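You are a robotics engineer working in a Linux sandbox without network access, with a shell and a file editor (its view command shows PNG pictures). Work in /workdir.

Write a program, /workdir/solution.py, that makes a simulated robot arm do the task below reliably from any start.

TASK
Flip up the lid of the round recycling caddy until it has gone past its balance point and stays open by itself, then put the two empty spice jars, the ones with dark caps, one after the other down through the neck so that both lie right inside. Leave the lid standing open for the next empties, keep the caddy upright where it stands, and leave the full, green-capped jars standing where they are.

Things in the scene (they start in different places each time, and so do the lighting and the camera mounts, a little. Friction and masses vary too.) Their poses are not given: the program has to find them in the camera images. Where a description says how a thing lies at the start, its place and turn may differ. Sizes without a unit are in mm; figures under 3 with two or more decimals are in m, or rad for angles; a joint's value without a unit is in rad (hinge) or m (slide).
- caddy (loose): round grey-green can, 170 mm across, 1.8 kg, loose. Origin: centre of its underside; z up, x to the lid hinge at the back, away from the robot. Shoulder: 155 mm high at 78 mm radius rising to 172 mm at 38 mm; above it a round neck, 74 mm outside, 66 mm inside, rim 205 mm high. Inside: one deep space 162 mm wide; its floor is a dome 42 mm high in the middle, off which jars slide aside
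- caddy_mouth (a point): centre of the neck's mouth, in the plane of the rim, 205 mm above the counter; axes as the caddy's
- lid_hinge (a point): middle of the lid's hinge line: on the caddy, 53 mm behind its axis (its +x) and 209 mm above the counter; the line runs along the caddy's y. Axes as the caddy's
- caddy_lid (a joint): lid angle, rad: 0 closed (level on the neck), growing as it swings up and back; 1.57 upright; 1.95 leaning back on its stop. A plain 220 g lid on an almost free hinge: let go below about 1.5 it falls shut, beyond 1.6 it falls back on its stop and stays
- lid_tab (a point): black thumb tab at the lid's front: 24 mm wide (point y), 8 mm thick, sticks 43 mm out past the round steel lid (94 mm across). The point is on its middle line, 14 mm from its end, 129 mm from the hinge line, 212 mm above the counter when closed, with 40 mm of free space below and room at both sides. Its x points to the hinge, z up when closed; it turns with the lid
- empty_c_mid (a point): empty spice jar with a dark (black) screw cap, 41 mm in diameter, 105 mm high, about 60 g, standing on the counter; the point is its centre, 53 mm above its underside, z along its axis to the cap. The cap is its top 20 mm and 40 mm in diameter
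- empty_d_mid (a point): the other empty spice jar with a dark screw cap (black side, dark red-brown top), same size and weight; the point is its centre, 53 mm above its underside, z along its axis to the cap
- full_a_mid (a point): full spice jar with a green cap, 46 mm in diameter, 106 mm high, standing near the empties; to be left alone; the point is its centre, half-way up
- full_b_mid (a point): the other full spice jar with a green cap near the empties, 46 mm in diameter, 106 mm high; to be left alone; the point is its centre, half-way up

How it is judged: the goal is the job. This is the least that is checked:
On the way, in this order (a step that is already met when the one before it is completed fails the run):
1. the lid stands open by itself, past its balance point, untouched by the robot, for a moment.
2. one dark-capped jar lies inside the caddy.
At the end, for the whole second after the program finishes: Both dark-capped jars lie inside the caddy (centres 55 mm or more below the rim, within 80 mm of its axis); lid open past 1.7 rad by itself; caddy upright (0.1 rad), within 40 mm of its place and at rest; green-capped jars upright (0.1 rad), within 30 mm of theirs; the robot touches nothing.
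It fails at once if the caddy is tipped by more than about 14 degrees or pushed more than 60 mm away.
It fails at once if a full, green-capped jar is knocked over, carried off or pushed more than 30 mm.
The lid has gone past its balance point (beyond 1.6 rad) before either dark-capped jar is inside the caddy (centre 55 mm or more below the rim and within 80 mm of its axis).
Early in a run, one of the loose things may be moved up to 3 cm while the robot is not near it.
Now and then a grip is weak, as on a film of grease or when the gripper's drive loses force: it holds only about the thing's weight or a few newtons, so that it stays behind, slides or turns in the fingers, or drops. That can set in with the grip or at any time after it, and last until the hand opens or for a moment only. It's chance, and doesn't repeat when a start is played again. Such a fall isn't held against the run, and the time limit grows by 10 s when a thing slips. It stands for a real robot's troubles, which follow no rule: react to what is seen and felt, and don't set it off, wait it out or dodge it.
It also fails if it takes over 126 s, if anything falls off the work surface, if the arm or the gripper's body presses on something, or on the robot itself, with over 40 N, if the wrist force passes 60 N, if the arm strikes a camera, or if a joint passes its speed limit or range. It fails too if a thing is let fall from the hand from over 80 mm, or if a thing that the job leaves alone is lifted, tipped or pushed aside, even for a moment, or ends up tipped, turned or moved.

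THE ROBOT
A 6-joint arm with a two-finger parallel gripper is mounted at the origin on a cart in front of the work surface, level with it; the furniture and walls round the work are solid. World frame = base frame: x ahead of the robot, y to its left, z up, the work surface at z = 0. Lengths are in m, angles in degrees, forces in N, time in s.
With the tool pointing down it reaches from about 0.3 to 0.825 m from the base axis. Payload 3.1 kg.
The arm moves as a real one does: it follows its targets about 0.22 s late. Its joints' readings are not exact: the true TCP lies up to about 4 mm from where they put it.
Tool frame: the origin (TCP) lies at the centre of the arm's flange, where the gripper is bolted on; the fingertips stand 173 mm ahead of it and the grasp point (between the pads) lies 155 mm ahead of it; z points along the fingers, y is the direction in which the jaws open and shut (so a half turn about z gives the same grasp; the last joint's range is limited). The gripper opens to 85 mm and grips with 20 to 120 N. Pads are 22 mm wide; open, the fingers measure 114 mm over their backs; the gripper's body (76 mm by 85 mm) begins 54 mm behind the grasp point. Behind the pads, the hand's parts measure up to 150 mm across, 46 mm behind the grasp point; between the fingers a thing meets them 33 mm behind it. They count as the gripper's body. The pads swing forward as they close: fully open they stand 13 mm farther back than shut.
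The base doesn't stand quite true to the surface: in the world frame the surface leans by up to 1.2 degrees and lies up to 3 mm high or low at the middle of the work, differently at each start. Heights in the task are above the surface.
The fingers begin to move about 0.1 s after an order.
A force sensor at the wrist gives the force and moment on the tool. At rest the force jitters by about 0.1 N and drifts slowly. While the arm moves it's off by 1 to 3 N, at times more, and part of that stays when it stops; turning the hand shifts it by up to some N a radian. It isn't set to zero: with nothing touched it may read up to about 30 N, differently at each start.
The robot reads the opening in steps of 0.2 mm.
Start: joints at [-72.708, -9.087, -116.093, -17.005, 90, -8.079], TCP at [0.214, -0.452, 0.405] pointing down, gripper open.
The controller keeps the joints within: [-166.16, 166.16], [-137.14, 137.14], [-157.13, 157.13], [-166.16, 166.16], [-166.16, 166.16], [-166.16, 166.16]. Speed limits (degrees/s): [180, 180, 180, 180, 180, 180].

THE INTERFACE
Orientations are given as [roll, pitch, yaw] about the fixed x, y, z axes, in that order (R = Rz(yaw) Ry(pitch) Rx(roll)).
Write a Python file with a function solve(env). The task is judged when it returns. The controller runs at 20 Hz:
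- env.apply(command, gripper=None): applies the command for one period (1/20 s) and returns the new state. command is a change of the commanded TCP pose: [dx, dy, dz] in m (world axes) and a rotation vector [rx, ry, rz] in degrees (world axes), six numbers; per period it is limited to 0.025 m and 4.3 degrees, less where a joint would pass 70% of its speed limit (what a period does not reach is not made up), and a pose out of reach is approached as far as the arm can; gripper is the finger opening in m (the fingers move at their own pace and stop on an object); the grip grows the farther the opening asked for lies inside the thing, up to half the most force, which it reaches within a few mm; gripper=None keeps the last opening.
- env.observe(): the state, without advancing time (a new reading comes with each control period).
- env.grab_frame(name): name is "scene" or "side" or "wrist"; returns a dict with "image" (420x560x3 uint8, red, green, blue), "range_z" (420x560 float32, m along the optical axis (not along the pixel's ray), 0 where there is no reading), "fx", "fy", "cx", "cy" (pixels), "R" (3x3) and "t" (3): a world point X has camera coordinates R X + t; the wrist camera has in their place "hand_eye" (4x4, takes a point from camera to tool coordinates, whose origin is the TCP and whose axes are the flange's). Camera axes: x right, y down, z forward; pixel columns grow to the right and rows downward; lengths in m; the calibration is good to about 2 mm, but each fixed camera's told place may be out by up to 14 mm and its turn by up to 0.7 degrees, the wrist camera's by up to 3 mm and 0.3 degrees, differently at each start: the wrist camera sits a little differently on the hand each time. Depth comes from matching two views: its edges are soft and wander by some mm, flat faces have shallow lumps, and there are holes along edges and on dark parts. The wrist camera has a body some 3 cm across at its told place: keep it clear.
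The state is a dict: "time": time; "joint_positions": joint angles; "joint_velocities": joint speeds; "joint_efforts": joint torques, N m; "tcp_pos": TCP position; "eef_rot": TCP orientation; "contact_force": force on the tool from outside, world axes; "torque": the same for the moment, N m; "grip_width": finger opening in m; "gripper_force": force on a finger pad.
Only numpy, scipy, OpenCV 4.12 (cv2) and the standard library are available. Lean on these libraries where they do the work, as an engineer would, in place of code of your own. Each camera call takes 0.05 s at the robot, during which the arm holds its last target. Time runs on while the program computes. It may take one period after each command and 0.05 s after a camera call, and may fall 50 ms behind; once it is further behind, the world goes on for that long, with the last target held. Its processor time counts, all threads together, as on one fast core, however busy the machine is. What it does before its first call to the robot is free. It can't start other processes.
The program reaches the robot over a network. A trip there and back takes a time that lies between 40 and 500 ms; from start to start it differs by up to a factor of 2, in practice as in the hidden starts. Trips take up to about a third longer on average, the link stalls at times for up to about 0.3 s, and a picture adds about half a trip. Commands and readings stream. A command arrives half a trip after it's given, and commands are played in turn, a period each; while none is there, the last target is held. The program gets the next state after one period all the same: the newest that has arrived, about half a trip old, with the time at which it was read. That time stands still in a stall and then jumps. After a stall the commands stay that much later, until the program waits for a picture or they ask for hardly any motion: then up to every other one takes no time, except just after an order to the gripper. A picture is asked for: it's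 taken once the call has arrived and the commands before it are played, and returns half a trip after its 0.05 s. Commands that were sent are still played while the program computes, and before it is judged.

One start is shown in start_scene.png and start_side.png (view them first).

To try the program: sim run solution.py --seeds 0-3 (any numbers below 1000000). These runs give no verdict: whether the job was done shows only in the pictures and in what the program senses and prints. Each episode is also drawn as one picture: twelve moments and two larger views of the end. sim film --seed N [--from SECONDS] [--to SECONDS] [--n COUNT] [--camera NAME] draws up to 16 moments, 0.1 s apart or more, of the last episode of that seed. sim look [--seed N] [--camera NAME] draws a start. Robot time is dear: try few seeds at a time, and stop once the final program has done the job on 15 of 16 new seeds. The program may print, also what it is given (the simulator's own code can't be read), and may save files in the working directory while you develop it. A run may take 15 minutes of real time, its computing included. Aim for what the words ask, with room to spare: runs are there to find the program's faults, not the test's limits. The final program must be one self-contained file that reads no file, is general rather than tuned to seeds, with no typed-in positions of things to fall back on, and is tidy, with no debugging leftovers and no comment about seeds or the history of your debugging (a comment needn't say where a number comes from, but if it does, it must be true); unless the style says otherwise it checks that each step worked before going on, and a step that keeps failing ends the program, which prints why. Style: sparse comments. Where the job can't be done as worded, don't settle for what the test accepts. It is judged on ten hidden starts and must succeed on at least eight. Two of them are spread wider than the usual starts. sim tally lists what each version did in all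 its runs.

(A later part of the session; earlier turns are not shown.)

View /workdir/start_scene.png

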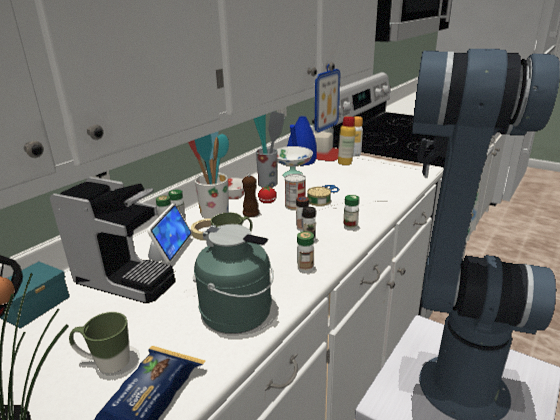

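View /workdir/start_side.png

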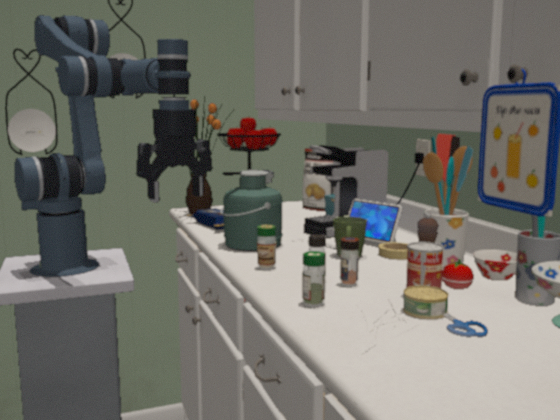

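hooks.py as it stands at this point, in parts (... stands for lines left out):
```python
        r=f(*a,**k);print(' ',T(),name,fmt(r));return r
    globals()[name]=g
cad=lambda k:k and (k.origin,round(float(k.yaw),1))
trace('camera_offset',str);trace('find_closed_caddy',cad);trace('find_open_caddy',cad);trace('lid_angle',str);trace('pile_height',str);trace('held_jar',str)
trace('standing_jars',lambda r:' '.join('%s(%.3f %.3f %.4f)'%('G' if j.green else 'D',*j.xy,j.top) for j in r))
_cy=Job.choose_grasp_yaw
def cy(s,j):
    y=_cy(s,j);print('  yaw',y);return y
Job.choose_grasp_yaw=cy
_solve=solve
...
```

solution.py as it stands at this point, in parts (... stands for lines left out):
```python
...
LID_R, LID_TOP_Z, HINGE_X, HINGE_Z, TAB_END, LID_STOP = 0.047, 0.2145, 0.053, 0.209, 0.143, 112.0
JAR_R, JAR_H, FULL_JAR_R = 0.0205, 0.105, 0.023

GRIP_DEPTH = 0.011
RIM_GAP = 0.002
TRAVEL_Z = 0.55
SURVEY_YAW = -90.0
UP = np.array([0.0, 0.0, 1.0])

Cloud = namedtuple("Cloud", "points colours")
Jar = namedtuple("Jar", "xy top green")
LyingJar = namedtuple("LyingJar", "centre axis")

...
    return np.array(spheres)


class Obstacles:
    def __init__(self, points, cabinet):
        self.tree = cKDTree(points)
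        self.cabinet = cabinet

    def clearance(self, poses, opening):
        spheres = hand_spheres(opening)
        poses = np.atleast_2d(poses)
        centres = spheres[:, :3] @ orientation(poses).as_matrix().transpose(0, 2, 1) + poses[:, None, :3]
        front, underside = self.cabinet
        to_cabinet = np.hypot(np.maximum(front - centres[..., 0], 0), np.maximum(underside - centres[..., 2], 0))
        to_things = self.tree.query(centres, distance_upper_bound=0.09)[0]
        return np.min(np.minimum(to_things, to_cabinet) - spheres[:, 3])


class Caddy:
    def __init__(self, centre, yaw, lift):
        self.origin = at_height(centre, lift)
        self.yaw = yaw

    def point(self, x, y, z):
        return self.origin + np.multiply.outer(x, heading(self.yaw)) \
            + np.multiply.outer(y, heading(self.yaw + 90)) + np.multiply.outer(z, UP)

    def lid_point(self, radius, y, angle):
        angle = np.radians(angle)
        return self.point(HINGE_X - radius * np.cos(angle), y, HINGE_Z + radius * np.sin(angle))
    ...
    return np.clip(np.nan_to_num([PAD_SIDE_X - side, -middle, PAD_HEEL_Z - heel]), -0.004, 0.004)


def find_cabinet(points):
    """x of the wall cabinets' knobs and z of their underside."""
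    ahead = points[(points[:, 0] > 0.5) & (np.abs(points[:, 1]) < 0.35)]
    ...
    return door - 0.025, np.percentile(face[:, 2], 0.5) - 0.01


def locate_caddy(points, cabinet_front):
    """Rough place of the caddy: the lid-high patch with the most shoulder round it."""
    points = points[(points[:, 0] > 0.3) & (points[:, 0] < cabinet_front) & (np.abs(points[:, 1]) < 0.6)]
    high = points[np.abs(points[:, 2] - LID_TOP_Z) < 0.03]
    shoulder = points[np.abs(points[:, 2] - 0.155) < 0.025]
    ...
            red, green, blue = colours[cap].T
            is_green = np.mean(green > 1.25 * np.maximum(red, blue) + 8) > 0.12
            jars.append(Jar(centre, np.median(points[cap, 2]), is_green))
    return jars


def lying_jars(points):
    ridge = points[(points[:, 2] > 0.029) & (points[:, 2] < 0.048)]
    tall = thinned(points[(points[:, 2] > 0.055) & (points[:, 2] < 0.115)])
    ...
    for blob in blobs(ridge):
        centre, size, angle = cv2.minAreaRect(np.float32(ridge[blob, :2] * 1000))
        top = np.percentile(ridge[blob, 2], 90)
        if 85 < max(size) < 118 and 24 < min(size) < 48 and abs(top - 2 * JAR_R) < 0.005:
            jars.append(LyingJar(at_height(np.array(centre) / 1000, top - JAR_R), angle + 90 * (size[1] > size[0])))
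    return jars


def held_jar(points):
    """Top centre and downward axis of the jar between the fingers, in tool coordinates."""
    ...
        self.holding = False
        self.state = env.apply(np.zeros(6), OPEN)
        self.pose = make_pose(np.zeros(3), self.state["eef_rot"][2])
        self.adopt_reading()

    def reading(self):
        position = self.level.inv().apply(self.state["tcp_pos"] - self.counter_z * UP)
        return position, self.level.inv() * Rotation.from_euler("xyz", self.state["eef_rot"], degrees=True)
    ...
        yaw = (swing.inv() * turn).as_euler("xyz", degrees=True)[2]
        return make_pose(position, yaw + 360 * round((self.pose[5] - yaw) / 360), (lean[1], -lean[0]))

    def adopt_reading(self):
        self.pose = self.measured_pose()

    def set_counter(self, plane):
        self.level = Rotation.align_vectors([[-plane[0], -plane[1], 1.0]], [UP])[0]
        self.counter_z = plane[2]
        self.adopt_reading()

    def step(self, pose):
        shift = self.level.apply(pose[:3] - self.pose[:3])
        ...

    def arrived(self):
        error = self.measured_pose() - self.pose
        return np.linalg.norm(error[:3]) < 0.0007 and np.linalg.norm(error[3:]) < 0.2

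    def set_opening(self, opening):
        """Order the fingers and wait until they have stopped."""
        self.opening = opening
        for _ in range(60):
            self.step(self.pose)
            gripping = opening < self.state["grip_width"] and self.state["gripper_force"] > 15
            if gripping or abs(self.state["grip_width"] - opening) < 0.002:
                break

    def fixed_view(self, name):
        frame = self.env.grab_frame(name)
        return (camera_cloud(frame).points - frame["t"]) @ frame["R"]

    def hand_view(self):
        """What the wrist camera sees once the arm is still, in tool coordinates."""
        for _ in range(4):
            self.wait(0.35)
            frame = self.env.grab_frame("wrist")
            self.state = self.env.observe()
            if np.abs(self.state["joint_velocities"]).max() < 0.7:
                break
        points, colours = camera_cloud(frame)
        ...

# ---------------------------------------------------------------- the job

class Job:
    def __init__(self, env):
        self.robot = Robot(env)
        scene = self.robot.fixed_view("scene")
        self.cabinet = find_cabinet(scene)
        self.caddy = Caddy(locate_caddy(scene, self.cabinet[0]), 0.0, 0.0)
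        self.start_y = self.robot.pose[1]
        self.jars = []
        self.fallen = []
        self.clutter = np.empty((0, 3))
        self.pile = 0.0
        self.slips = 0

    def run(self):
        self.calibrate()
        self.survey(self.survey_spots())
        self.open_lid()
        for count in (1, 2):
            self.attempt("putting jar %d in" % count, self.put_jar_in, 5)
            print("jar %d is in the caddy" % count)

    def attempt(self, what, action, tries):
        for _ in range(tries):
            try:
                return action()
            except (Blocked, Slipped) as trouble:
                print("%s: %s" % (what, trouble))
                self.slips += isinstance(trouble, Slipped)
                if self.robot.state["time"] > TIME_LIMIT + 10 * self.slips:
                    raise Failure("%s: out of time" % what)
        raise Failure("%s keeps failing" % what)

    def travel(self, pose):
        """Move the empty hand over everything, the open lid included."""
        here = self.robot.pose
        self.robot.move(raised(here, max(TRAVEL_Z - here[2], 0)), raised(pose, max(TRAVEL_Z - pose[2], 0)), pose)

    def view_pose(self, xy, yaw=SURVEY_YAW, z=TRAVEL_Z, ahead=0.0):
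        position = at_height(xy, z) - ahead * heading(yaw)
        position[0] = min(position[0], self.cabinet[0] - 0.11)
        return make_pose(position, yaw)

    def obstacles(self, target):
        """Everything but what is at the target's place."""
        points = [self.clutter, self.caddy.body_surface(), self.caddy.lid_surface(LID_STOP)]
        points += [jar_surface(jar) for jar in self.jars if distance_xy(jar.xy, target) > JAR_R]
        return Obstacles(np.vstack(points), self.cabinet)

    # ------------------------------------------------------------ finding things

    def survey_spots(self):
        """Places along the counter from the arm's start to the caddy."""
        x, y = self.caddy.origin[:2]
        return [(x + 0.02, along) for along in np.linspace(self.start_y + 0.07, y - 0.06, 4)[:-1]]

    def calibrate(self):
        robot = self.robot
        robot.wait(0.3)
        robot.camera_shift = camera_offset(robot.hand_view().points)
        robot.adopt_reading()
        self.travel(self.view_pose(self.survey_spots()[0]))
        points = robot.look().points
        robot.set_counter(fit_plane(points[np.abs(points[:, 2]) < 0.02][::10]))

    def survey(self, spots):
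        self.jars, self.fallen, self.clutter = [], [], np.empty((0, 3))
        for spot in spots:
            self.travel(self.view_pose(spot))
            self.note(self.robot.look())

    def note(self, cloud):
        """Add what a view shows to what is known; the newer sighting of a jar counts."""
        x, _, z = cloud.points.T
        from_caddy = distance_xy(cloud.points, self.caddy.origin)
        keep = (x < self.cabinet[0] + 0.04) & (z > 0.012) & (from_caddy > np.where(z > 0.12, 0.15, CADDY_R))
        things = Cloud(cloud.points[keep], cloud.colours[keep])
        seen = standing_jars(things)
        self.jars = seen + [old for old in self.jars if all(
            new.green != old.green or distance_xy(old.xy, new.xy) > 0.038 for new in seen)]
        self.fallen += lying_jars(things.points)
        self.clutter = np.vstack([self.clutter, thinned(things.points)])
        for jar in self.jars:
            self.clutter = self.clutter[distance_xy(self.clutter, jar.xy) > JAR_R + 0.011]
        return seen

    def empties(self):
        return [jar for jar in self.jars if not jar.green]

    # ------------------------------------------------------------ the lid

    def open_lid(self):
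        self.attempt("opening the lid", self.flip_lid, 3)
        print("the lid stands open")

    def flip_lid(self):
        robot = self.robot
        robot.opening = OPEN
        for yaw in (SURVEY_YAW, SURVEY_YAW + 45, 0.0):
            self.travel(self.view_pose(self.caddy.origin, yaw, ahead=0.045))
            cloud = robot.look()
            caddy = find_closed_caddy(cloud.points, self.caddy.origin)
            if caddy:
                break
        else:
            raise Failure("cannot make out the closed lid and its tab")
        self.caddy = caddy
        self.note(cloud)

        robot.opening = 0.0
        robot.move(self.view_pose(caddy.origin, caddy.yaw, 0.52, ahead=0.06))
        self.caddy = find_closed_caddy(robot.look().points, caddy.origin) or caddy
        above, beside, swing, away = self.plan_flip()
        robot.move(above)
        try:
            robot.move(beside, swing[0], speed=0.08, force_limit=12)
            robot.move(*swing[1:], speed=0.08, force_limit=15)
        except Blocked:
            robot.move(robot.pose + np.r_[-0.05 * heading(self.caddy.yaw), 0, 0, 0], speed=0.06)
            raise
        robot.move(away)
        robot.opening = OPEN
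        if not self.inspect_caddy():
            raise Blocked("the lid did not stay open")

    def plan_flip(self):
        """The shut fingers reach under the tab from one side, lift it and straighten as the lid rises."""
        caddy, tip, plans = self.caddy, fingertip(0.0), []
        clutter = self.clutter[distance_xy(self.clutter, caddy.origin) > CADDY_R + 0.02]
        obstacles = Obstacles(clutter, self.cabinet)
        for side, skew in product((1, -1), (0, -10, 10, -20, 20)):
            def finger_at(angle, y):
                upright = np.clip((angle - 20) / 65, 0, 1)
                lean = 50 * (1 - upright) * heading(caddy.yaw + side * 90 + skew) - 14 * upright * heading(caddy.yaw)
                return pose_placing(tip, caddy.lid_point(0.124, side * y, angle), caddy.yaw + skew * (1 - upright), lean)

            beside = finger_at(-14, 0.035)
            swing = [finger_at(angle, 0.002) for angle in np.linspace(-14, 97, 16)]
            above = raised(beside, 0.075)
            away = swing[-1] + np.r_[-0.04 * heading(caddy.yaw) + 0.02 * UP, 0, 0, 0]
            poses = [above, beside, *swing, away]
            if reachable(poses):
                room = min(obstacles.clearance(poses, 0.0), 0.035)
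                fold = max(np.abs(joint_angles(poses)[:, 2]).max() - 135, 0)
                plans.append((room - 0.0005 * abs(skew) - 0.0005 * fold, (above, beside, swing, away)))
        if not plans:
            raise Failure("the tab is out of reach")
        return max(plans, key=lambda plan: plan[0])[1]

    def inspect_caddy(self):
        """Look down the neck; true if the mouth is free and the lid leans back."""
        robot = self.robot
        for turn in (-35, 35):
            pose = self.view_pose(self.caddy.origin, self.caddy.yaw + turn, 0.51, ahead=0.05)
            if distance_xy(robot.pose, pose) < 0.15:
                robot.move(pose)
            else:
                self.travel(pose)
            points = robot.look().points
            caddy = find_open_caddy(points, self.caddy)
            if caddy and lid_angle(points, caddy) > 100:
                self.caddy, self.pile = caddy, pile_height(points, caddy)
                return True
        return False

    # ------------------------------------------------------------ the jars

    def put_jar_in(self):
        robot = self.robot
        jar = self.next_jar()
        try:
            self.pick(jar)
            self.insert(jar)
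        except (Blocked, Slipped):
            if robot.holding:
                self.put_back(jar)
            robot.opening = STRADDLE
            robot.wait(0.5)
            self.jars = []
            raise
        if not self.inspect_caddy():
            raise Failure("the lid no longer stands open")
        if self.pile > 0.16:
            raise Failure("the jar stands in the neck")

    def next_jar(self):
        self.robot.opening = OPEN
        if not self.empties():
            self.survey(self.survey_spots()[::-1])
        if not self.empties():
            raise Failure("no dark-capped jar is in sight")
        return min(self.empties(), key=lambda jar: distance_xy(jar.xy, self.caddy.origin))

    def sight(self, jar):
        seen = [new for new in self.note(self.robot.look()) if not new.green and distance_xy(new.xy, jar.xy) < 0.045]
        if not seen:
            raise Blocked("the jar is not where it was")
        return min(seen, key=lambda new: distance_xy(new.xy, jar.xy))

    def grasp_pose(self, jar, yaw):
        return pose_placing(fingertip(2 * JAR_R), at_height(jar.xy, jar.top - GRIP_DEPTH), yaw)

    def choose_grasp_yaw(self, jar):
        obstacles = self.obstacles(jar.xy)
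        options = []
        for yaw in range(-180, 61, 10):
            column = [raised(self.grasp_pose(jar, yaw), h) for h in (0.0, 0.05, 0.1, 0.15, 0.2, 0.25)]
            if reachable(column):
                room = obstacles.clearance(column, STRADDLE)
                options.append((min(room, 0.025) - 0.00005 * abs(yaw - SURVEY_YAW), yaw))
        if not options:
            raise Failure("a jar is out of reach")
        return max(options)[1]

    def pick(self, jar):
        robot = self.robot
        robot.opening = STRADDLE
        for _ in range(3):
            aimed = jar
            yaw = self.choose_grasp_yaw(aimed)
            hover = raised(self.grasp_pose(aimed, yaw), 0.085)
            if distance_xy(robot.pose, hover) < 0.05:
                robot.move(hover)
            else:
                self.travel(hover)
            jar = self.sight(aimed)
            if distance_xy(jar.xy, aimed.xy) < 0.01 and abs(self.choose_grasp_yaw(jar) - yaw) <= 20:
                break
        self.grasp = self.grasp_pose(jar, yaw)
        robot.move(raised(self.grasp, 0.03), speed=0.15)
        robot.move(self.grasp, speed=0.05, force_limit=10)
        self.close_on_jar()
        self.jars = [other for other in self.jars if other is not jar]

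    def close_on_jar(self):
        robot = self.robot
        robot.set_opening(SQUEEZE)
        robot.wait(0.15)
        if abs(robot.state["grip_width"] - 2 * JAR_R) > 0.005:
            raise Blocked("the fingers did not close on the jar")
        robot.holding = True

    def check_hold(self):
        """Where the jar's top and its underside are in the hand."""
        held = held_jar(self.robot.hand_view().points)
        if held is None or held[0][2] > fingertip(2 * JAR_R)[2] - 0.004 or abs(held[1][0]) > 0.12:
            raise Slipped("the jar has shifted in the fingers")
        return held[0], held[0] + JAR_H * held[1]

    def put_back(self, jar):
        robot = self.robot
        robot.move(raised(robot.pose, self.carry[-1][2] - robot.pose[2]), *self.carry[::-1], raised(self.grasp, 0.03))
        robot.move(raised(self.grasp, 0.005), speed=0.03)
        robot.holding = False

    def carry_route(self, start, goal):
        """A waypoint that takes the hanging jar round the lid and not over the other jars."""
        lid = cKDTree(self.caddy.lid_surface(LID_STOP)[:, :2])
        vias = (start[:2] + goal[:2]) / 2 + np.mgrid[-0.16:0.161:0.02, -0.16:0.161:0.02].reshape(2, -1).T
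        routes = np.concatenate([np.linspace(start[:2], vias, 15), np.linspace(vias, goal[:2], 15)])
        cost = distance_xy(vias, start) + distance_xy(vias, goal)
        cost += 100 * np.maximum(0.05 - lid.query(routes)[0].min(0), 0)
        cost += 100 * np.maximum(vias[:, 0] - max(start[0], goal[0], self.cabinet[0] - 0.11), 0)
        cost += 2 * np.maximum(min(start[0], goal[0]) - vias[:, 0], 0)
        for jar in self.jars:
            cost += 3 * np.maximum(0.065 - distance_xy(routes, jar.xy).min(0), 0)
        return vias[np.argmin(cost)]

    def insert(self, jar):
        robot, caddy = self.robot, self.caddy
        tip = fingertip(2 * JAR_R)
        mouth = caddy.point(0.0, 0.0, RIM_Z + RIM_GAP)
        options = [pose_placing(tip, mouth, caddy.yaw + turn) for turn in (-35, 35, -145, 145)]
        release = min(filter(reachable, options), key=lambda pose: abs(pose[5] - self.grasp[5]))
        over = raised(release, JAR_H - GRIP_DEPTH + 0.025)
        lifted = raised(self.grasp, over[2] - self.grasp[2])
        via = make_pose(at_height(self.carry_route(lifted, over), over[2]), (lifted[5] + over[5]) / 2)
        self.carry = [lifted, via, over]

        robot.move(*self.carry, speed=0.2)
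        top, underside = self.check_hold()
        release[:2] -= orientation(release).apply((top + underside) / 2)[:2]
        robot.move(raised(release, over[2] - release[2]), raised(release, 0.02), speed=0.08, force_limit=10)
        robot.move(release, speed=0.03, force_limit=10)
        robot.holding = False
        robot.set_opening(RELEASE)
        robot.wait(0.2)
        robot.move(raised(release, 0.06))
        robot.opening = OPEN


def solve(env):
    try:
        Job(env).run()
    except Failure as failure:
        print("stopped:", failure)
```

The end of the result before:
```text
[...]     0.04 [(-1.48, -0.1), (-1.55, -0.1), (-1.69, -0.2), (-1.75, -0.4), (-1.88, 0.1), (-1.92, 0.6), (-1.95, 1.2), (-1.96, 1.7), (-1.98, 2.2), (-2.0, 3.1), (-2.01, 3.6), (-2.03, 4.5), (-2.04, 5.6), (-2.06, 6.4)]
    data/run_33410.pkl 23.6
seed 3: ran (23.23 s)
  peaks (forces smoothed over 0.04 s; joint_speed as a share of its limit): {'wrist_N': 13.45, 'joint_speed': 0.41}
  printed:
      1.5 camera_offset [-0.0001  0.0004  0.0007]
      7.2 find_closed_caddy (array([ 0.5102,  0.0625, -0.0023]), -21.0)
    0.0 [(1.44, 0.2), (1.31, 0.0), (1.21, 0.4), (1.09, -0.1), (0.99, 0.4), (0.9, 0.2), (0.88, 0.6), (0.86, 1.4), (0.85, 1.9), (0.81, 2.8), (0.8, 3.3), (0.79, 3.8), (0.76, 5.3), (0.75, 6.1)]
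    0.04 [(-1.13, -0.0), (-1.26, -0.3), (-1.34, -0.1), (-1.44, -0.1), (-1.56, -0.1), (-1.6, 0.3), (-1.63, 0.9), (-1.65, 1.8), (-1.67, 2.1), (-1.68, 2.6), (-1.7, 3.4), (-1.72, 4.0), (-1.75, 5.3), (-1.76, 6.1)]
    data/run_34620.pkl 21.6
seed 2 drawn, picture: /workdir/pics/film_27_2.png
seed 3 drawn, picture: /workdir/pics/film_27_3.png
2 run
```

```bash
cd /workdir; python3 - <<'E'
import pickle,numpy as np
np.set_printoptions(precision=4,suppress=True,linewidth=200)
log,shots=pickle.load(open('data/run_33410.pkl','rb'))
for n,f,s in shots:print(n,s['time'],abs(s['joint_velocities']).max().round(2),s['tcp_pos'])
t=shots[3][2]['time']
for l in log:
  if t-1<l['time']<t+.6:print(l['time'],abs(l['joint_velocities']).max().round(2),l['tcp_pos'])
E
sim film --seed 2 --from 16 --to 23.5 --n 16; ls pics
```

View /workdir/pics/part_0_2.png

```text
scene 0.3167 0.28 [ 0.2151 -0.4497  0.3995]
wrist 1.3417 0.07 [ 0.2151 -0.4497  0.3995]
wrist 3.9833 0.86 [ 0.5054 -0.3818  0.5555]
wrist 4.7417 0.21 [ 0.5061 -0.3818  0.5552]
wrist 7.5833 0.44 [0.4837 0.1274 0.5597]
wrist 9.4333 1.01 [0.5002 0.0724 0.4651]
wrist 10.175 0.17 [0.5001 0.0717 0.4639]
wrist 17.35 0.48 [0.5001 0.0719 0.461 ]
4.05 0.43 [ 0.5056 -0.3818  0.5554]
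4.1 0.38 [ 0.5058 -0.3818  0.5553]
4.1333 0.26 [ 0.5059 -0.3818  0.5553]
4.175 0.25 [ 0.5059 -0.3818  0.5553]
4.25 0.3 [ 0.506  -0.3818  0.5552]
4.3 0.21 [ 0.5061 -0.3818  0.5552]
4.35 0.18 [ 0.5061 -0.3818  0.5552]
4.8 0.12 [ 0.5061 -0.3818  0.5552]
4.8167 0.17 [ 0.5061 -0.3818  0.5552]
4.8917 0.12 [ 0.5061 -0.3818  0.5552]
4.9333 0.16 [ 0.5061 -0.3818  0.5552]
4.9833 0.13 [ 0.5062 -0.3818  0.5552]
5.05 0.17 [ 0.5061 -0.3818  0.5552]
5.0833 0.28 [ 0.5061 -0.3818  0.5552]
5.1333 0.96 [ 0.5062 -0.3817  0.5552]
5.2 2.95 [ 0.5068 -0.3808  0.5552]
5.25 9.56 [ 0.5067 -0.3788  0.5549]
5.3 15.86 [ 0.5055 -0.3754  0.5543]
picture: /workdir/pics/part_1_2.png
film_25_10.png
film_25_11.png
film_25_12.png
film_25_13.png
film_25_14.png
film_25_15.png
film_25_16.png
film_25_17.png
film_25_18.png
film_25_19.png
film_25_20.png
film_25_21.png
film_25_22.png
film_25_23.png
film_25_24.png
film_25_25.png
film_25_26.png
film_25_27.png
film_25_28.png
film_25_29.png
film_27_2.png
film_27_3.png
film_4_2.png
film_4_3.png
film_5_2.png
look_1.png
look_2.png
look_3.png
look_4.png
look_5.png
look_6.png
look_7.png
look_8.png
part_0_2.png
part_1_2.png
```

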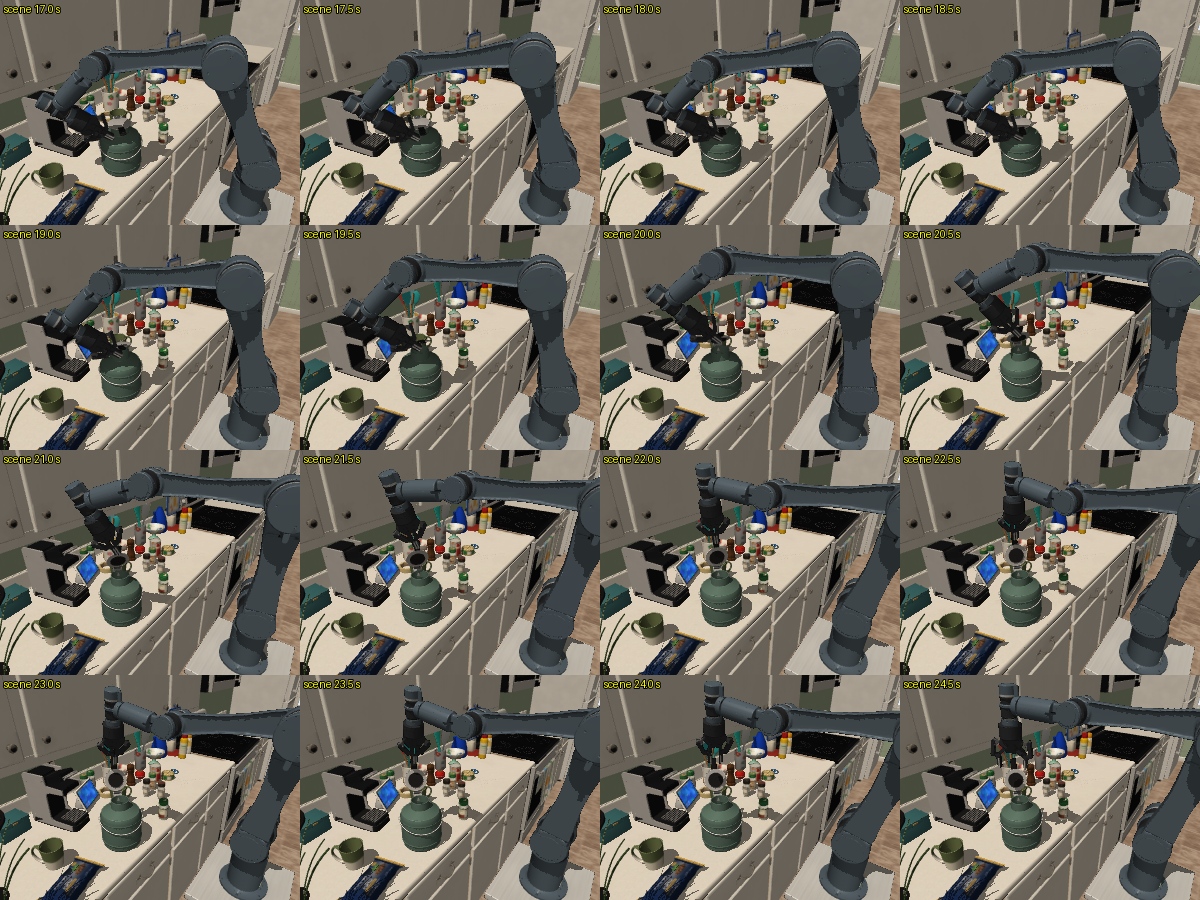

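```bash
cd /workdir; python3 - <<'E'
s=open('solution.py').read()
def rep(a,b):
    global s
    assert s.count(a)==1,a
    s=s.replace(a,b)
def between(a,b,new):
    global s
    i=s.index(a);j=s.index(b,i);s=s[:i]+new+s[j:]
rep("** 2.3","** 1.8")
rep("GRIP_DEPTH = 0.011","GRIP_DEPTH = 0.010  # the fingers do not fit into the neck, so a shallow grip keeps the jar's fall short")
rep("TRAVEL_Z = 0.55\n","TRAVEL_Z = 0.55\nAMPLE_ROOM = 0.03\n")
between("class Obstacles:","class Caddy:",'''class Obstacles:
    def __init__(self, points, cabinet):
        self.tree = cKDTree(points)
        self.cabinet = cabinet

    def room(self, poses, opening):
        """Least gap round the hand and wrist link, up to AMPLE_ROOM; less again if the cabinet is near too."""
        poses = np.atleast_2d(poses)
        if not reachable(poses):
            return -np.inf
        spheres, turn, q = hand_spheres(opening), orientation(poses).as_matrix(), np.radians(joint_angles(poses))
        hand = spheres[:, :3] @ turn.transpose(0, 2, 1)
        pitch = q[:, 1] - q[:, 2] + q[:, 3]
        outward = np.c_[np.sin(pitch) * np.cos(q[:, 0]), np.sin(pitch) * np.sin(q[:, 0]), np.cos(pitch)]
        link = -FLANGE * turn[:, None, :, 2] - np.linspace(0.05, WRIST_LINK, 4)[:, None] * outward[:, None]
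        centres = np.concatenate([hand, link], axis=1) + poses[:, None, :3]
        radii = np.r_[spheres[:, 3], 0.04, 0.04, 0.05, 0.08]
        to_things = self.tree.query(centres, distance_upper_bound=0.12)[0] - radii
        to_counter = (centres[..., 2] - radii)[:, radii > 0.01]
        to_cabinet = np.hypot(np.maximum(self.cabinet.x - centres[..., 0], 0),
                              np.maximum(self.cabinet.z - centres[..., 2], 0)) - radii
        return min(to_things.min(), to_counter.min(), AMPLE_ROOM) + min(to_cabinet.min() - 0.02, 0)


''')
rep('''Jar = namedtuple("Jar"''','''Cabinet = namedtuple("Cabinet", "x z")
Jar = namedtuple("Jar"''')
between("def find_cabinet","def locate_caddy",'''def find_cabinet(views):
    """The wall cabinets' doors and underside, averaged over the fixed cameras."""
    estimates = []
    for points in views:
        ahead = points[(points[:, 0] > 0.55) & (np.abs(points[:, 1]) < 0.45)]
        door = np.median(ahead[(ahead[:, 2] > 0.42) & (ahead[:, 2] < 0.6), 0])
        face = ahead[(np.abs(ahead[:, 0] - door) < 0.03) & (ahead[:, 2] > 0.3)]
        estimates.append((door, np.percentile(face[:, 2], 0.5) - 0.01))
    return Cabinet(*np.mean(estimates, axis=0))


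''')
rep("def locate_caddy(points, cabinet_front):","def locate_caddy(points, cabinet):")
rep("(points[:, 0] < cabinet_front)","(points[:, 0] < cabinet.x - 0.03)")
between("        if 85 < max(size)","    return jars\n\n\ndef held",'''        if not (85 < max(size) < 118 and 24 < min(size) < 48 and abs(top - 2 * JAR_R) < 0.005):
            continue
        jar = LyingJar(at_height(np.array(centre) / 1000, top - JAR_R), angle + 90 * (size[1] > size[0]))
        from_axis = np.linalg.norm(np.cross(ridge[blob] - jar.centre, heading(jar.axis)), axis=1)
        if np.mean(np.abs(from_axis - JAR_R) < 0.003) > 0.7:
            jars.append(jar)
''')
between("    def set_opening","    def fixed_view",'''    def set_opening(self, opening):
        """Order the fingers and wait until they have moved and stopped."""
        self.opening = opening
        readings = [self.state]
        for _ in range(50):
            self.step(self.pose)
            readings.append(self.state)
            width = self.state["grip_width"]
            earlier = [old["grip_width"] for old in readings if old["time"] < self.state["time"] - 0.12]
            stopped = earlier and abs(width - earlier[0]) > 0.002 and abs(width - earlier[-1]) < 0.0005
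            if stopped or abs(width - opening) < 0.002:
                break

''')
rep("self.wait(0.35)","self.wait(0.5)")
rep(".max() < 0.7",".max() < 1.0")
rep("< 0.0007 and np.linalg.norm(error[3:]) < 0.2","< 0.001 and np.linalg.norm(error[3:]) < 0.3")
rep('''        self.counter_z = plane[2]
        self.adopt_reading()
''','''        self.counter_z = plane[2]
        self.pose = self.measured_pose()
''')
rep('''        self.adopt_reading()

    def reading''','''        self.pose = self.measured_pose()

    def reading''')
rep('''    def adopt_reading(self):
        self.pose = self.measured_pose()

''','')
between("class Job:","def solve(env)",'''class Job:
    def __init__(self, env):
        self.robot = Robot(env)
        views = [self.robot.fixed_view(name) for name in ("scene", "side")]
        self.cabinet = find_cabinet(views)
        self.caddy = Caddy(locate_caddy(views[0], self.cabinet), 0.0, 0.0)
        self.free_x = self.cabinet.x - 0.13
        self.start_y = self.robot.pose[1]
        points = np.vstack(views)
        x, y, z = points.T
        on_counter = (x > 0.36) & (x < self.cabinet.x + 0.05) & (np.abs(y) < 0.8) & (z < 0.65)
        self.tall_things = thinned(points[on_counter & (z > 0.14) & (distance_xy(points, self.caddy.origin) > 0.16)], 0.012)
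        self.clutter = np.empty((0, 3))
        self.jars = []
        self.last_stand = None
        self.slips = 0
        self.slips_over_mouth = 0

    def run(self):
        self.survey()
        self.attempt("opening the lid", self.flip_lid, 3)
        print("the lid stands open")
        for count in (1, 2):
            self.attempt("putting jar %d in" % count, self.put_jar_in, 5)
            print("jar %d is in the caddy" % count)

    def attempt(self, what, action, tries):
        for _ in range(tries):
            try:
                return action()
            except (Blocked, Slipped) as trouble:
                print("%s: %s" % (what, trouble))
                self.slips += isinstance(trouble, Slipped)
                if self.time_left() < 0:
                    raise Failure("%s: out of time" % what)
        raise Failure("%s keeps failing" % what)

    def time_left(self):
        return TIME_LIMIT + 10 * self.slips - self.robot.state["time"]

    def travel(self, pose):
        """Move the empty hand over everything, the open lid included, turning only well clear of the cabinet."""
        ends = [raised(end, max(TRAVEL_Z - end[2], 0)) for end in (self.robot.pose, pose)]
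        clear = [np.r_[min(end[0], self.free_x), end[1:]] for end in ends]
        self.robot.move(ends[0], *clear, ends[1], pose)

    def approach(self, pose, within):
        if distance_xy(self.robot.pose, pose) < within:
            self.robot.move(pose)
        else:
            self.travel(pose)

    def view_pose(self, xy, yaw=SURVEY_YAW, z=TRAVEL_Z, ahead=0.0):
        position = at_height(xy, z) - ahead * heading(yaw)
        position[0] = min(position[0], self.free_x)
        return make_pose(position, yaw)

    def obstacles(self, target, lid=LID_STOP):
        """Everything but the jar standing at the target."""
        points = [self.clutter, self.tall_things, self.caddy.body_surface(), self.caddy.lid_surface(lid)]
        points += [jar_surface(jar) for jar in self.jars if distance_xy(jar.xy, target) > JAR_R]
        return Obstacles(np.vstack(points), self.cabinet)

    # ------------------------------------------------------------ finding things

    def survey_spots(self):
        """Places along the counter from the arm's start to the caddy."""
        x, y = self.caddy.origin[:2]
        return [(x + 0.02, along) for along in np.linspace(self.start_y + 0.05, y - 0.06, 4)[:-1]]

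    def survey(self):
        robot = self.robot
        first, *others = self.survey_spots()
        self.travel(self.view_pose(first))
        robot.camera_shift = camera_offset(robot.hand_view().points)
        view = robot.hand_view()
        points = robot.in_counter_frame(view).points
        robot.set_counter(fit_plane(points[np.abs(points[:, 2]) < 0.02][::10]))
        self.note(robot.in_counter_frame(view))
        for spot in others:
            self.travel(self.view_pose(spot))
            self.note(robot.look())

    def note(self, cloud):
        """Add what a view shows to what is known; the newer sighting of a jar counts."""
        x, _, z = cloud.points.T
        from_caddy = distance_xy(cloud.points, self.caddy.origin)
        keep = (x < self.cabinet.x + 0.03) & (z > 0.012) & (from_caddy > np.where(z > 0.12, 0.15, CADDY_R))
        things = Cloud(cloud.points[keep], cloud.colours[keep])
        seen = standing_jars(things)
        self.jars = seen + [old for old in self.jars if all(
            new.green != old.green or distance_xy(old.xy, new.xy) > 0.038 for new in seen)]
        self.clutter = np.vstack([self.clutter, thinned(things.points)])
        for jar in self.jars:
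            self.clutter = self.clutter[distance_xy(self.clutter, jar.xy) > JAR_R + 0.011]
        return seen

    def forget(self, jar):
        self.jars = [other for other in self.jars if other is not jar]

    def next_jar(self):
        """An upright empty: a known one, or one searched for and if need be stood up."""
        robot = self.robot
        x, y = self.caddy.origin[:2]
        spots = sorted(self.survey_spots(), key=lambda spot: distance_xy(spot, robot.pose))
        spots += [(x, y + 0.12), (x, y + 0.3), (x, self.start_y - 0.1)]
        for spot in [None, *spots]:
            fallen = []
            if spot is not None and self.time_left() > 6:
                robot.opening = OPEN
                self.travel(self.view_pose(spot))
                cloud = robot.look()
                self.note(cloud)
                fallen = lying_jars(cloud.points)
            empties = [jar for jar in self.jars if not jar.green]
            if empties:
                return min(empties, key=lambda jar: distance_xy(jar.xy, self.caddy.origin))
            for lying in fallen:
                jar = self.stand_up(lying)
                if jar:
                    return jar
        return None

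    # ------------------------------------------------------------ the lid

    def flip_lid(self):
        robot = self.robot
        robot.opening = OPEN
        for yaw in (SURVEY_YAW, SURVEY_YAW / 2, 0.0):
            self.travel(self.view_pose(self.caddy.origin, yaw, ahead=0.03))
            cloud = robot.look()
            caddy = find_closed_caddy(cloud.points, self.caddy.origin)
            if caddy:
                break
            if self.inspect_caddy() is not None:
                return
        else:
            raise Failure("cannot make out the lid and its tab")
        self.caddy = caddy
        self.note(cloud)

        robot.opening = 0.0
        robot.move(self.view_pose(caddy.origin, caddy.yaw, 0.52, ahead=0.06))
        self.caddy = find_closed_caddy(robot.look().points, caddy.origin) or caddy
        above, beside, swing, away = self.plan_flip()
        robot.move(above)
        try:
            robot.move(beside, *swing, speed=0.08, force_limit=15)
        except Blocked:
            robot.move(robot.pose + np.r_[-0.05 * heading(self.caddy.yaw), 0, 0, 0], speed=0.06)
            raise
        robot.move(away)
        robot.opening = OPEN
        if self.inspect_caddy() is None:
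            raise Blocked("the lid did not stay open")

    def plan_flip(self):
        """The shut fingers reach under the tab from one side, lift it and straighten as the lid rises."""
        caddy, tip, plans = self.caddy, fingertip(0.0), []
        things = np.vstack([self.clutter, self.tall_things])
        obstacles = Obstacles(things[distance_xy(things, caddy.origin) > CADDY_R + 0.04], self.cabinet)
        for side, skew in product((1, -1), (0, -10, 10, -20, 20)):
            def finger_at(angle, y):
                risen = np.clip((angle - 20) / 65, 0, 1)
                lean = 50 * (1 - risen) * heading(caddy.yaw + side * 90 + skew) - 24 * risen * heading(caddy.yaw)
                return pose_placing(tip, caddy.lid_point(0.124, side * y, angle), caddy.yaw + skew * (1 - risen), lean)

            beside = finger_at(-14, 0.035)
            swing = [finger_at(-14, 0.006)] + [finger_at(angle, 0.002) for angle in np.linspace(-14, 97, 16)]
            above = raised(beside, 0.075)
            away = swing[-1] + np.r_[-0.03 * heading(caddy.yaw) + 0.03 * UP, 0, 0, 0]
            poses = [above, beside, *swing, away]
            if reachable(poses):
                fold = max(np.abs(joint_angles(poses)[:, 2]).max() - 135, 0)
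                score = obstacles.room(poses, 0.0) - 0.0005 * (abs(skew) + fold) - 0.02 * max(beside[1], 0)
                plans.append((score, (above, beside, swing, away)))
        if not plans:
            raise Failure("the tab is out of reach")
        return max(plans, key=lambda plan: plan[0])[1]

    def inspect_caddy(self):
        """Look down the neck: the height of what lies under it, or None unless the lid leans back."""
        for turn in (-35, 35):
            self.approach(self.view_pose(self.caddy.origin, self.caddy.yaw + turn, 0.52, ahead=0.05), 0.15)
            points = self.robot.look().points
            caddy = find_open_caddy(points, self.caddy)
            if caddy and lid_angle(points, caddy) > 95:
                self.caddy = caddy
                return pile_height(points, caddy)
        return None

    # ------------------------------------------------------------ the jars

    def put_jar_in(self):
        robot = self.robot
        try:
            jar = self.next_jar()
            if jar:
                self.insert(self.pick(jar))
            elif self.slips_over_mouth:
                print("the jar slipped over the mouth and is nowhere outside the caddy")
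                self.slips_over_mouth -= 1
            else:
                raise Failure("no dark-capped jar is in sight")
        except (Blocked, Slipped):
            robot.holding = False
            robot.set_opening(STRADDLE)
            robot.move(robot.pose - np.r_[orientation(robot.pose).apply([0, 0, 0.04]), 0, 0, 0])
            raise
        pile = self.inspect_caddy()
        if pile is None:
            raise Failure("the lid no longer stands open")
        if pile > 0.16:
            raise Failure("a jar stands in the neck")

    def grasp_pose(self, jar, yaw):
        return pose_placing(fingertip(2 * JAR_R), at_height(jar.xy, jar.top - GRIP_DEPTH), yaw)

    def choose_grasp_yaw(self, jar, preferred):
        obstacles = self.obstacles(jar.xy)

        def score(yaw):
            column = [raised(self.grasp_pose(jar, yaw), height) for height in np.linspace(0, 0.25, 6)]
            return obstacles.room(column, STRADDLE) - 0.00008 * abs(yaw - preferred)

        yaw = max(range(-190, 61, 10), key=score)
        if score(yaw) == -np.inf:
            raise Failure("a jar is out of reach")
        return yaw

    def pick(self, jar):
        robot = self.robot
        robot.opening = STRADDLE
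        yaw = self.choose_grasp_yaw(jar, SURVEY_YAW)
        for _ in range(3):
            self.approach(raised(self.grasp_pose(jar, yaw), 0.085), 0.05)
            aimed, aimed_yaw = jar, yaw
            self.forget(aimed)
            seen = [new for new in self.note(robot.look()) if not new.green and distance_xy(new.xy, aimed.xy) < 0.045]
            if not seen:
                raise Blocked("the jar is not where it was")
            jar = min(seen, key=lambda new: distance_xy(new.xy, aimed.xy))
            yaw = self.choose_grasp_yaw(jar, aimed_yaw)
            if distance_xy(jar.xy, aimed.xy) < 0.01 and abs(yaw - aimed_yaw) <= 20:
                break
        grasp = self.grasp_pose(jar, yaw)
        robot.move(raised(grasp, 0.025), speed=0.15)
        robot.move(grasp, speed=0.04, force_limit=10)
        self.close_on_jar()
        self.forget(jar)
        self.last_stand = jar.xy
        return grasp

    def close_on_jar(self):
        robot = self.robot
        for _ in range(3):
            robot.set_opening(SQUEEZE)
            if abs(robot.state["grip_width"] - 2 * JAR_R) > 0.005:
                raise Blocked("the fingers did not close on the jar")
            if robot.state["gripper_force"] > 12:
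                robot.holding = True
                return
            print("the grip is weak, gripping again")
            robot.set_opening(STRADDLE)
        raise Blocked("the grip stays weak")

    def carry_route(self, start, goal):
        """A waypoint that takes the hanging jar round the lid and not over the other jars."""
        lid = cKDTree(self.caddy.lid_surface(LID_STOP)[:, :2])
        vias = (start[:2] + goal[:2]) / 2 + np.mgrid[-0.16:0.161:0.02, -0.2:0.201:0.02].reshape(2, -1).T
        vias = vias[vias[:, 0] < self.free_x]
        routes = np.concatenate([np.linspace(start[:2], vias, 25), np.linspace(vias, goal[:2], 25)])
        cost = distance_xy(vias, start) + distance_xy(vias, goal) + 2 * np.maximum(min(start[0], goal[0]) - vias[:, 0], 0)
        cost += 20 * np.maximum(0.06 - lid.query(routes[:-4])[0].min(0), 0)
        for jar in self.jars:
            cost += 3 * np.maximum(0.065 - distance_xy(routes, jar.xy).min(0), 0)
        return vias[np.argmin(cost)]

    def insert(self, grasp):
        robot, caddy = self.robot, self.caddy
        tip = fingertip(2 * JAR_R)
        mouth = caddy.point(0.0, 0.0, RIM_Z + RIM_GAP)
        options = [pose_placing(tip, mouth, caddy.yaw + turn) for turn in (-35, 35, -145, 145)]
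        over = raised(min(filter(reachable, options), key=lambda pose: abs(pose[5] - grasp[5])), JAR_H + 0.015)
        lifted = raised(grasp, over[2] - grasp[2])
        via = make_pose(at_height(self.carry_route(lifted, over), over[2]), (lifted[5] + over[5]) / 2)
        try:
            robot.move(lifted, via, over, speed=0.2)
            self.lower_into_neck(mouth, over[5])
        except (Blocked, Slipped):
            if robot.holding:
                robot.move(raised(robot.pose, over[2] - robot.pose[2]), over, via, lifted, raised(grasp, 0.04), speed=0.2)
                robot.move(raised(grasp, GRIP_DEPTH), speed=0.04)
            else:
                self.slips_over_mouth += distance_xy(robot.pose, mouth) < 0.1
            raise
        robot.holding = False
        robot.set_opening(RELEASE)
        robot.wait(0.2)
        robot.move(raised(robot.pose, 0.06))
        robot.opening = OPEN

    def lower_into_neck(self, mouth, yaw):
        """See how the jar sits in the fingers and lower it plumb until they are just above the rim."""
        robot = self.robot
        held = held_jar(robot.hand_view().points)
        if held is None or abs(held[1][0]) > 0.4:
            raise Slipped("the jar has turned in the fingers")
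        top, axis = held
        between_tips = top + axis * (fingertip(2 * JAR_R)[2] - top[2])
        lean = np.degrees(np.arcsin(axis[0])) * heading(yaw)
        release = raised(pose_placing(between_tips, mouth, yaw, lean), PAD_SIDE_X * abs(axis[0]))
        robot.move(raised(release, JAR_H + 0.015), raised(release, JAR_H - 0.02), speed=0.06, force_limit=10)
        robot.move(raised(release, 0.012), speed=0.08, force_limit=10)
        robot.move(release, speed=0.025, force_limit=20)

    # ------------------------------------------------------------ a jar that has fallen over

    def stand_up(self, lying):
        """Take a lying jar near one end with the hand aslant, turn it on end and set it down."""
        robot = self.robot
        self.approach(self.view_pose(lying.centre, z=TRAVEL_Z - 0.03, ahead=0.03), 0.0)
        cloud = robot.look()
        self.note(cloud)
        seen = [new for new in lying_jars(cloud.points) if distance_xy(new.centre, lying.centre) < 0.08]
        if not seen:
            return None
        for old in (lying, seen[0]):
            offset = self.clutter - old.centre
            along, across = offset @ heading(old.axis), offset @ heading(old.axis + 90)
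            self.clutter = self.clutter[(np.abs(along) > JAR_H / 2 + 0.008) | (np.abs(across) > JAR_R + 0.008)]
        reach_in, carry, withdraw, spot = self.plan_stand_up(seen[0])
        robot.opening = STRADDLE
        self.travel(reach_in[0])
        robot.move(*reach_in[1:], speed=0.06, force_limit=10)
        self.close_on_jar()
        robot.move(*carry[:-1], speed=0.2)
        robot.move(carry[-1], speed=0.03, force_limit=15)
        robot.holding = False
        robot.set_opening(STRADDLE)
        robot.move(*withdraw, speed=0.2)
        return Jar(spot, JAR_H, False)

    def plan_stand_up(self, lying):
        obstacles = self.obstacles(lying.centre)
        pad = fingertip(2 * JAR_R) - 0.009 * UP
        hold, high = 0.025, 0.2

        def backed(pose):
            return pose - np.r_[orientation(pose).apply([0, 0, 0.055]), 0, 0, 0]

        def dense(*poses):
            return np.vstack([np.linspace(a, b, 4) for a, b in zip(poses, poses[1:])])

        grasps = []
        for end, turn, slant in product((lying.axis, lying.axis + 180), (0, 180), (45, 30, 60)):
            yaw = (end + turn + 200) % 360 - 200
            point = lying.centre + hold * heading(end)
            grasp = pose_placing(pad, point, yaw, slant * heading(end))
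            turning = [pose_placing(pad, at_height(point, high), yaw, (slant - a) * heading(end)) for a in (0, 30, 60, 90)]
            reach_in = [raised(backed(grasp), 0.04), backed(grasp), grasp]
            room = obstacles.room(np.vstack([dense(raised(reach_in[0], 0.2), *reach_in, turning[0]), turning]), STRADDLE)
            grasps.append((room, abs(slant - 45), end, yaw, slant, reach_in, turning))
        grasps.sort(key=lambda g: 0.0002 * g[1] - g[0])

        spots = [lying.centre[:2]] if self.last_stand is None else [lying.centre[:2], self.last_stand]
        spots = [spot for spot in spots if obstacles.tree.query(at_height(spot, 0.03))[0] > JAR_R + 0.015]
        best_score, best = -np.inf, None
        for room, _, end, yaw, slant, reach_in, turning in grasps[:5]:
            if room < best_score + 0.005:
                break
            for spot, spin in product(spots, (0, -30, 30, -60, 60, -90, 90, -135, 135)):
                lean = (slant - 90) * heading(end + spin)
                place = pose_placing(pad, at_height(spot, JAR_H / 2 + hold + 0.004), yaw + spin, lean)
                over = raised(place, high - JAR_H / 2 - hold)
                withdraw = [backed(place), raised(backed(place), 0.12)]
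                path = dense(turning[-1], over, place, *withdraw, raised(place, TRAVEL_Z - place[2]))
                score = min(room, obstacles.room(path, STRADDLE)) - 0.00005 * abs(spin)
                if score > best_score:
                    best_score, best = score, (reach_in, [*turning, over, raised(place, 0.015), place], withdraw, spot)
        if best_score < -0.005:
            raise Failure("a jar has fallen where the hand cannot take it")
        return best


''')
rep("    def obstacles(self, target, lid=LID_STOP):","    def obstacles(self, target):")
rep("self.caddy.lid_surface(lid)]","self.caddy.lid_surface(LID_STOP)]")
rep("        self.approach(self.view_pose(lying.centre, z=TRAVEL_Z - 0.03, ahead=0.03), 0.0)","        self.travel(self.view_pose(lying.centre, ahead=0.03))")
open('solution.py','w').write(s)
h=open('hooks.py').read()
h=h.replace("def cy(s,j):\n    y=_cy(s,j);print('  yaw',y);return y","def cy(s,j,p):\n    y=_cy(s,j,p);print('  yaw',y,'room',round(s.obstacles(j.xy).room([raised(s.grasp_pose(j,y),h) for h in (0,.1,.25)],STRADDLE),3));return y")
h=h.replace("trace('camera_offset'","trace('find_cabinet',np.array);trace('lying_jars',str);trace('camera_offset'")
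h+='''
_pf=Job.plan_flip
def pf(s):
    r=_pf(s);print('  flip',r[1]);return r
Job.plan_flip=pf
_ps=Job.plan_stand_up
def ps(s,l):
    r=_ps(s,l);print(' ',T(),'standup',r[0][-1],r[1][-1]);return r
Job.plan_stand_up=ps
'''
open('hooks.py','w').write(h)
E
cat solution.py hooks.py > dev.py; sim run dev.py --seeds 10,12,16,25
```

```text
seed 10: ran (62.31 s, 0.56 s of it while the program computed)
  peaks (forces smoothed over 0.04 s; joint_speed as a share of its limit): {'wrist_N': 5.28, 'joint_speed': 0.38}
  printed:
      0.9 find_cabinet [0.7282 0.3489]
      4.1 camera_offset [ 0.0018  0.0022 -0.0021]
      5.3 standing_jars G(0.604 -0.368 0.1059) G(0.623 -0.161 0.1059) D(0.497 -0.373 0.1057) D(0.416 -0.188 0.1055)
      7.0 standing_jars G(0.604 -0.367 0.1052) G(0.622 -0.161 0.1053) D(0.496 -0.371 0.1051) D(0.416 -0.188 0.1050)
      8.9 standing_jars G(0.621 -0.160 0.1046) D(0.416 -0.188 0.1045)
      11.1 find_closed_caddy (array([ 0.5364, -0.0216, -0.0011]), -35.0)
      11.1 standing_jars 
      13.3 find_closed_caddy (array([ 0.5362, -0.0225, -0.0008]), -35.0)
      flip [  0.5771   0.1533   0.2894  28.667   40.9659 -34.9834]
      23.2 find_open_caddy (array([ 0.5345, -0.0229, -0.0027]), -35.0)
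      23.2 lid_angle 105.8760859035269
      23.2 pile_height 0.041869037718334584
    the lid stands open
      yaw -90 room 0.03
      26.3 standing_jars D(0.414 -0.188 0.1047)
      yaw -90 room 0.03
      33.2 held_jar (array([0.0025, 0.    , 0.1588]), array([0.0038, 0.    , 1.    ]))
      41.3 find_open_caddy (array([ 0.5348, -0.0231, -0.0018]), -35.0)
      41.3 lid_angle 105.64662817574653
      41.3 pile_height 0.08648051650405605
    jar 1 is in the caddy
      yaw -90 room 0.03
      44.9 standing_jars G(0.605 -0.367 0.1054) D(0.496 -0.372 0.1053)
      yaw -90 room 0.03
      52.7 held_jar (array([0.0027, 0.    , 0.1583]), array([0.0211, 0.    , 0.9998]))
      60.8 find_open_caddy (array([ 0.5345, -0.0232, -0.0018]), -35.0)
      60.8 lid_angle 105.94984115744617
      60.8 pile_height 0.09810809428432174
    jar 2 is in the caddy
    data/run_34144.pkl 60.8
seed 12: ran (60.32 s, 0.6 s of it while the program computed)
  peaks (forces smoothed over 0.04 s; joint_speed as a share of its limit): {'wrist_N': 4.71, 'joint_speed': 0.47}
  printed:
      0.6 find_cabinet [0.7095 0.3471]
      3.6 camera_offset [-0.0012  0.0005  0.0017]
      4.4 standing_jars G(0.474 -0.358 0.1054) G(0.586 -0.215 0.1051) D(0.554 -0.412 0.1051) D(0.493 -0.190 0.1048)
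      6.3 standing_jars G(0.585 -0.215 0.1043) G(0.474 -0.350 0.1045) D(0.493 -0.188 0.1039)
      8.0 standing_jars D(0.492 -0.184 0.1029)
      10.1 find_closed_caddy (array([ 0.5664,  0.1388, -0.0035]), -34.0)
      10.1 standing_jars 
      12.1 find_closed_caddy (array([ 0.5652,  0.1392, -0.004 ]), -33.8)
      flip [  0.4161   0.0374   0.2862 -27.795  -41.5624 -33.7728]
      21.7 find_open_caddy (array([ 0.5665,  0.1402, -0.0054]), -33.8)
      21.7 lid_angle 108.33213607792398
      21.7 pile_height 0.04264840955340124
    the lid stands open
      yaw -90 room 0.03
      25.0 standing_jars G(0.583 -0.215 0.1024) D(0.491 -0.189 0.1023)
      yaw -80 room 0.03
      32.2 held_jar (array([0.0006, 0.    , 0.1653]), array([-0.0009,  0.    ,  1.    ]))
      39.4 find_open_caddy (array([ 0.567 ,  0.1403, -0.0045]), -33.8)
      39.4 lid_angle 108.17888948846745
      39.4 pile_height 0.08773704002794949
    jar 1 is in the caddy
      yaw -90 room 0.03
      43.5 standing_jars D(0.553 -0.412 0.1035)
      yaw -90 room 0.03
      51.8 held_jar (array([0.0011, 0.    , 0.159 ]), array([0.0069, 0.    , 1.    ]))
      58.9 find_open_caddy (array([ 0.567 ,  0.1398, -0.0044]), -33.8)
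      58.9 lid_angle 108.36422083798276
      58.9 pile_height 0.059240079199465806
    jar 2 is in the caddy
    data/run_34045.pkl 58.9
seed 16: ran (71.85 s, 0.66 s of it while the program computed)
  peaks (forces smoothed over 0.04 s; joint_speed as a share of its limit): {'wrist_N': 5.93, 'joint_speed': 0.39}
  printed:
      0.7 find_cabinet [0.7259 0.3405]
      4.6 camera_offset [0.0014 0.001  0.0014]
      5.5 standing_jars G(0.427 -0.308 0.1055) D(0.551 -0.230 0.1051) D(0.509 -0.271 0.1050) D(0.447 -0.155 0.1049)
      7.4 standing_jars G(0.426 -0.307 0.1045) D(0.550 -0.229 0.1043) D(0.509 -0.270 0.1040) D(0.447 -0.154 0.1040)
      9.2 standing_jars D(0.447 -0.153 0.1028)
      11.4 find_closed_caddy (array([ 0.5605,  0.1551, -0.0037]), 4.4)
      11.4 standing_jars 
      14.0 find_closed_caddy (array([ 0.5598,  0.1538, -0.0038]), 5.0)
      flip [  0.5073  -0.019    0.2864   4.3625 -49.8093   5.0054]
      23.6 find_open_caddy (array([ 0.5601,  0.1554, -0.0052]), 5.0)
      23.6 lid_angle 107.25940129854622
      23.6 pile_height 0.04248504027996933
    the lid stands open
      yaw -90 room 0.03
      26.9 standing_jars G(0.549 -0.229 0.1020) D(0.446 -0.156 0.1019)
      yaw -90 room 0.03
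    putting jar 1 in: the jar left the fingers
      yaw -130 room 0.03
      34.7 standing_jars D(0.550 -0.230 0.1026) D(0.509 -0.271 0.1024)
      yaw -130 room 0.03
      42.0 held_jar (array([0.001, 0.   , 0.159]), array([-0.0018,  0.    ,  1.    ]))
      50.6 find_open_caddy (array([ 0.56 ,  0.156, -0.005]), 5.0)
      50.6 lid_angle 106.87882845148839
      50.6 pile_height 0.10960478153846431
    jar 1 is in the caddy
      yaw -130 room 0.03
      54.2 standing_jars G(0.426 -0.308 0.1024) D(0.509 -0.270 0.1021) D(0.444 -0.155 0.1021)
      yaw -130 room 0.03
      61.8 held_jar (array([0.0021, 0.    , 0.1581]), array([0.0164, 0.    , 0.9999]))
      70.4 find_open_caddy (array([ 0.5601,  0.1562, -0.005 ]), 5.0)
      70.4 lid_angle 107.28841953621233
      70.4 pile_height 0.10867435660493685
    jar 2 is in the caddy
    data/run_33636.pkl 70.4
seed 25: ran (59.79 s, 0.53 s of it while the program computed)
  peaks (forces smoothed over 0.04 s; joint_speed as a share of its limit): {'wrist_N': 4.75, 'joint_speed': 0.35}
  printed:
      0.7 find_cabinet [0.7282 0.3403]
      4.5 camera_offset [ 0.0016  0.0022 -0.0004]
      5.4 standing_jars G(0.619 -0.361 0.1058) G(0.585 -0.213 0.1059) D(0.532 -0.391 0.1055) D(0.488 -0.331 0.1058)
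      7.8 standing_jars G(0.619 -0.360 0.1057) D(0.532 -0.391 0.1053) G(0.586 -0.213 0.1060) D(0.490 -0.331 0.1054)
      9.4 standing_jars G(0.585 -0.213 0.1054) D(0.489 -0.326 0.1052)
      11.3 find_closed_caddy (array([ 0.5521, -0.0557,  0.0001]), -43.0)
      11.3 standing_jars 
      13.2 find_closed_caddy (array([ 0.552 , -0.0555,  0.0002]), -42.6)
      flip [  0.389   -0.1333   0.2904 -33.8497 -36.7995 -42.6091]
      22.8 find_open_caddy (array([ 0.5532, -0.0555, -0.0016]), -42.6)
      22.8 lid_angle 107.10499411083579
      22.8 pile_height 0.041682634231443
    the lid stands open
      yaw -90 room 0.03
      25.9 standing_jars D(0.531 -0.390 0.1055) D(0.488 -0.330 0.1058)
      yaw -80 room 0.03
      32.8 held_jar (array([0.0021, 0.    , 0.1611]), array([0.0024, 0.    , 1.    ]))
      40.0 find_open_caddy (array([ 0.5533, -0.0558, -0.0003]), -42.6)
      40.0 lid_angle 107.99570528958665
      40.0 pile_height 0.087372996240314
    jar 1 is in the caddy
      yaw -100 room 0.029
      43.4 standing_jars D(0.531 -0.391 0.1055)
      yaw -100 room 0.03
      50.7 held_jar (array([0.0023, 0.    , 0.1585]), array([0.0044, 0.    , 1.    ]))
      58.3 find_open_caddy (array([ 0.5535, -0.0559, -0.0008]), -42.6)
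      58.3 lid_angle 107.35025967313061
      58.3 pile_height 0.09430793189158782
    jar 2 is in the caddy
    data/run_33752.pkl 58.3
seed 10 drawn, picture: /workdir/pics/film_31_10.png
seed 12 drawn, picture: /workdir/pics/film_31_12.png
seed 16 drawn, picture: /workdir/pics/film_31_16.png
seed 25 drawn, picture: /workdir/pics/film_31_25.png
4 run
```

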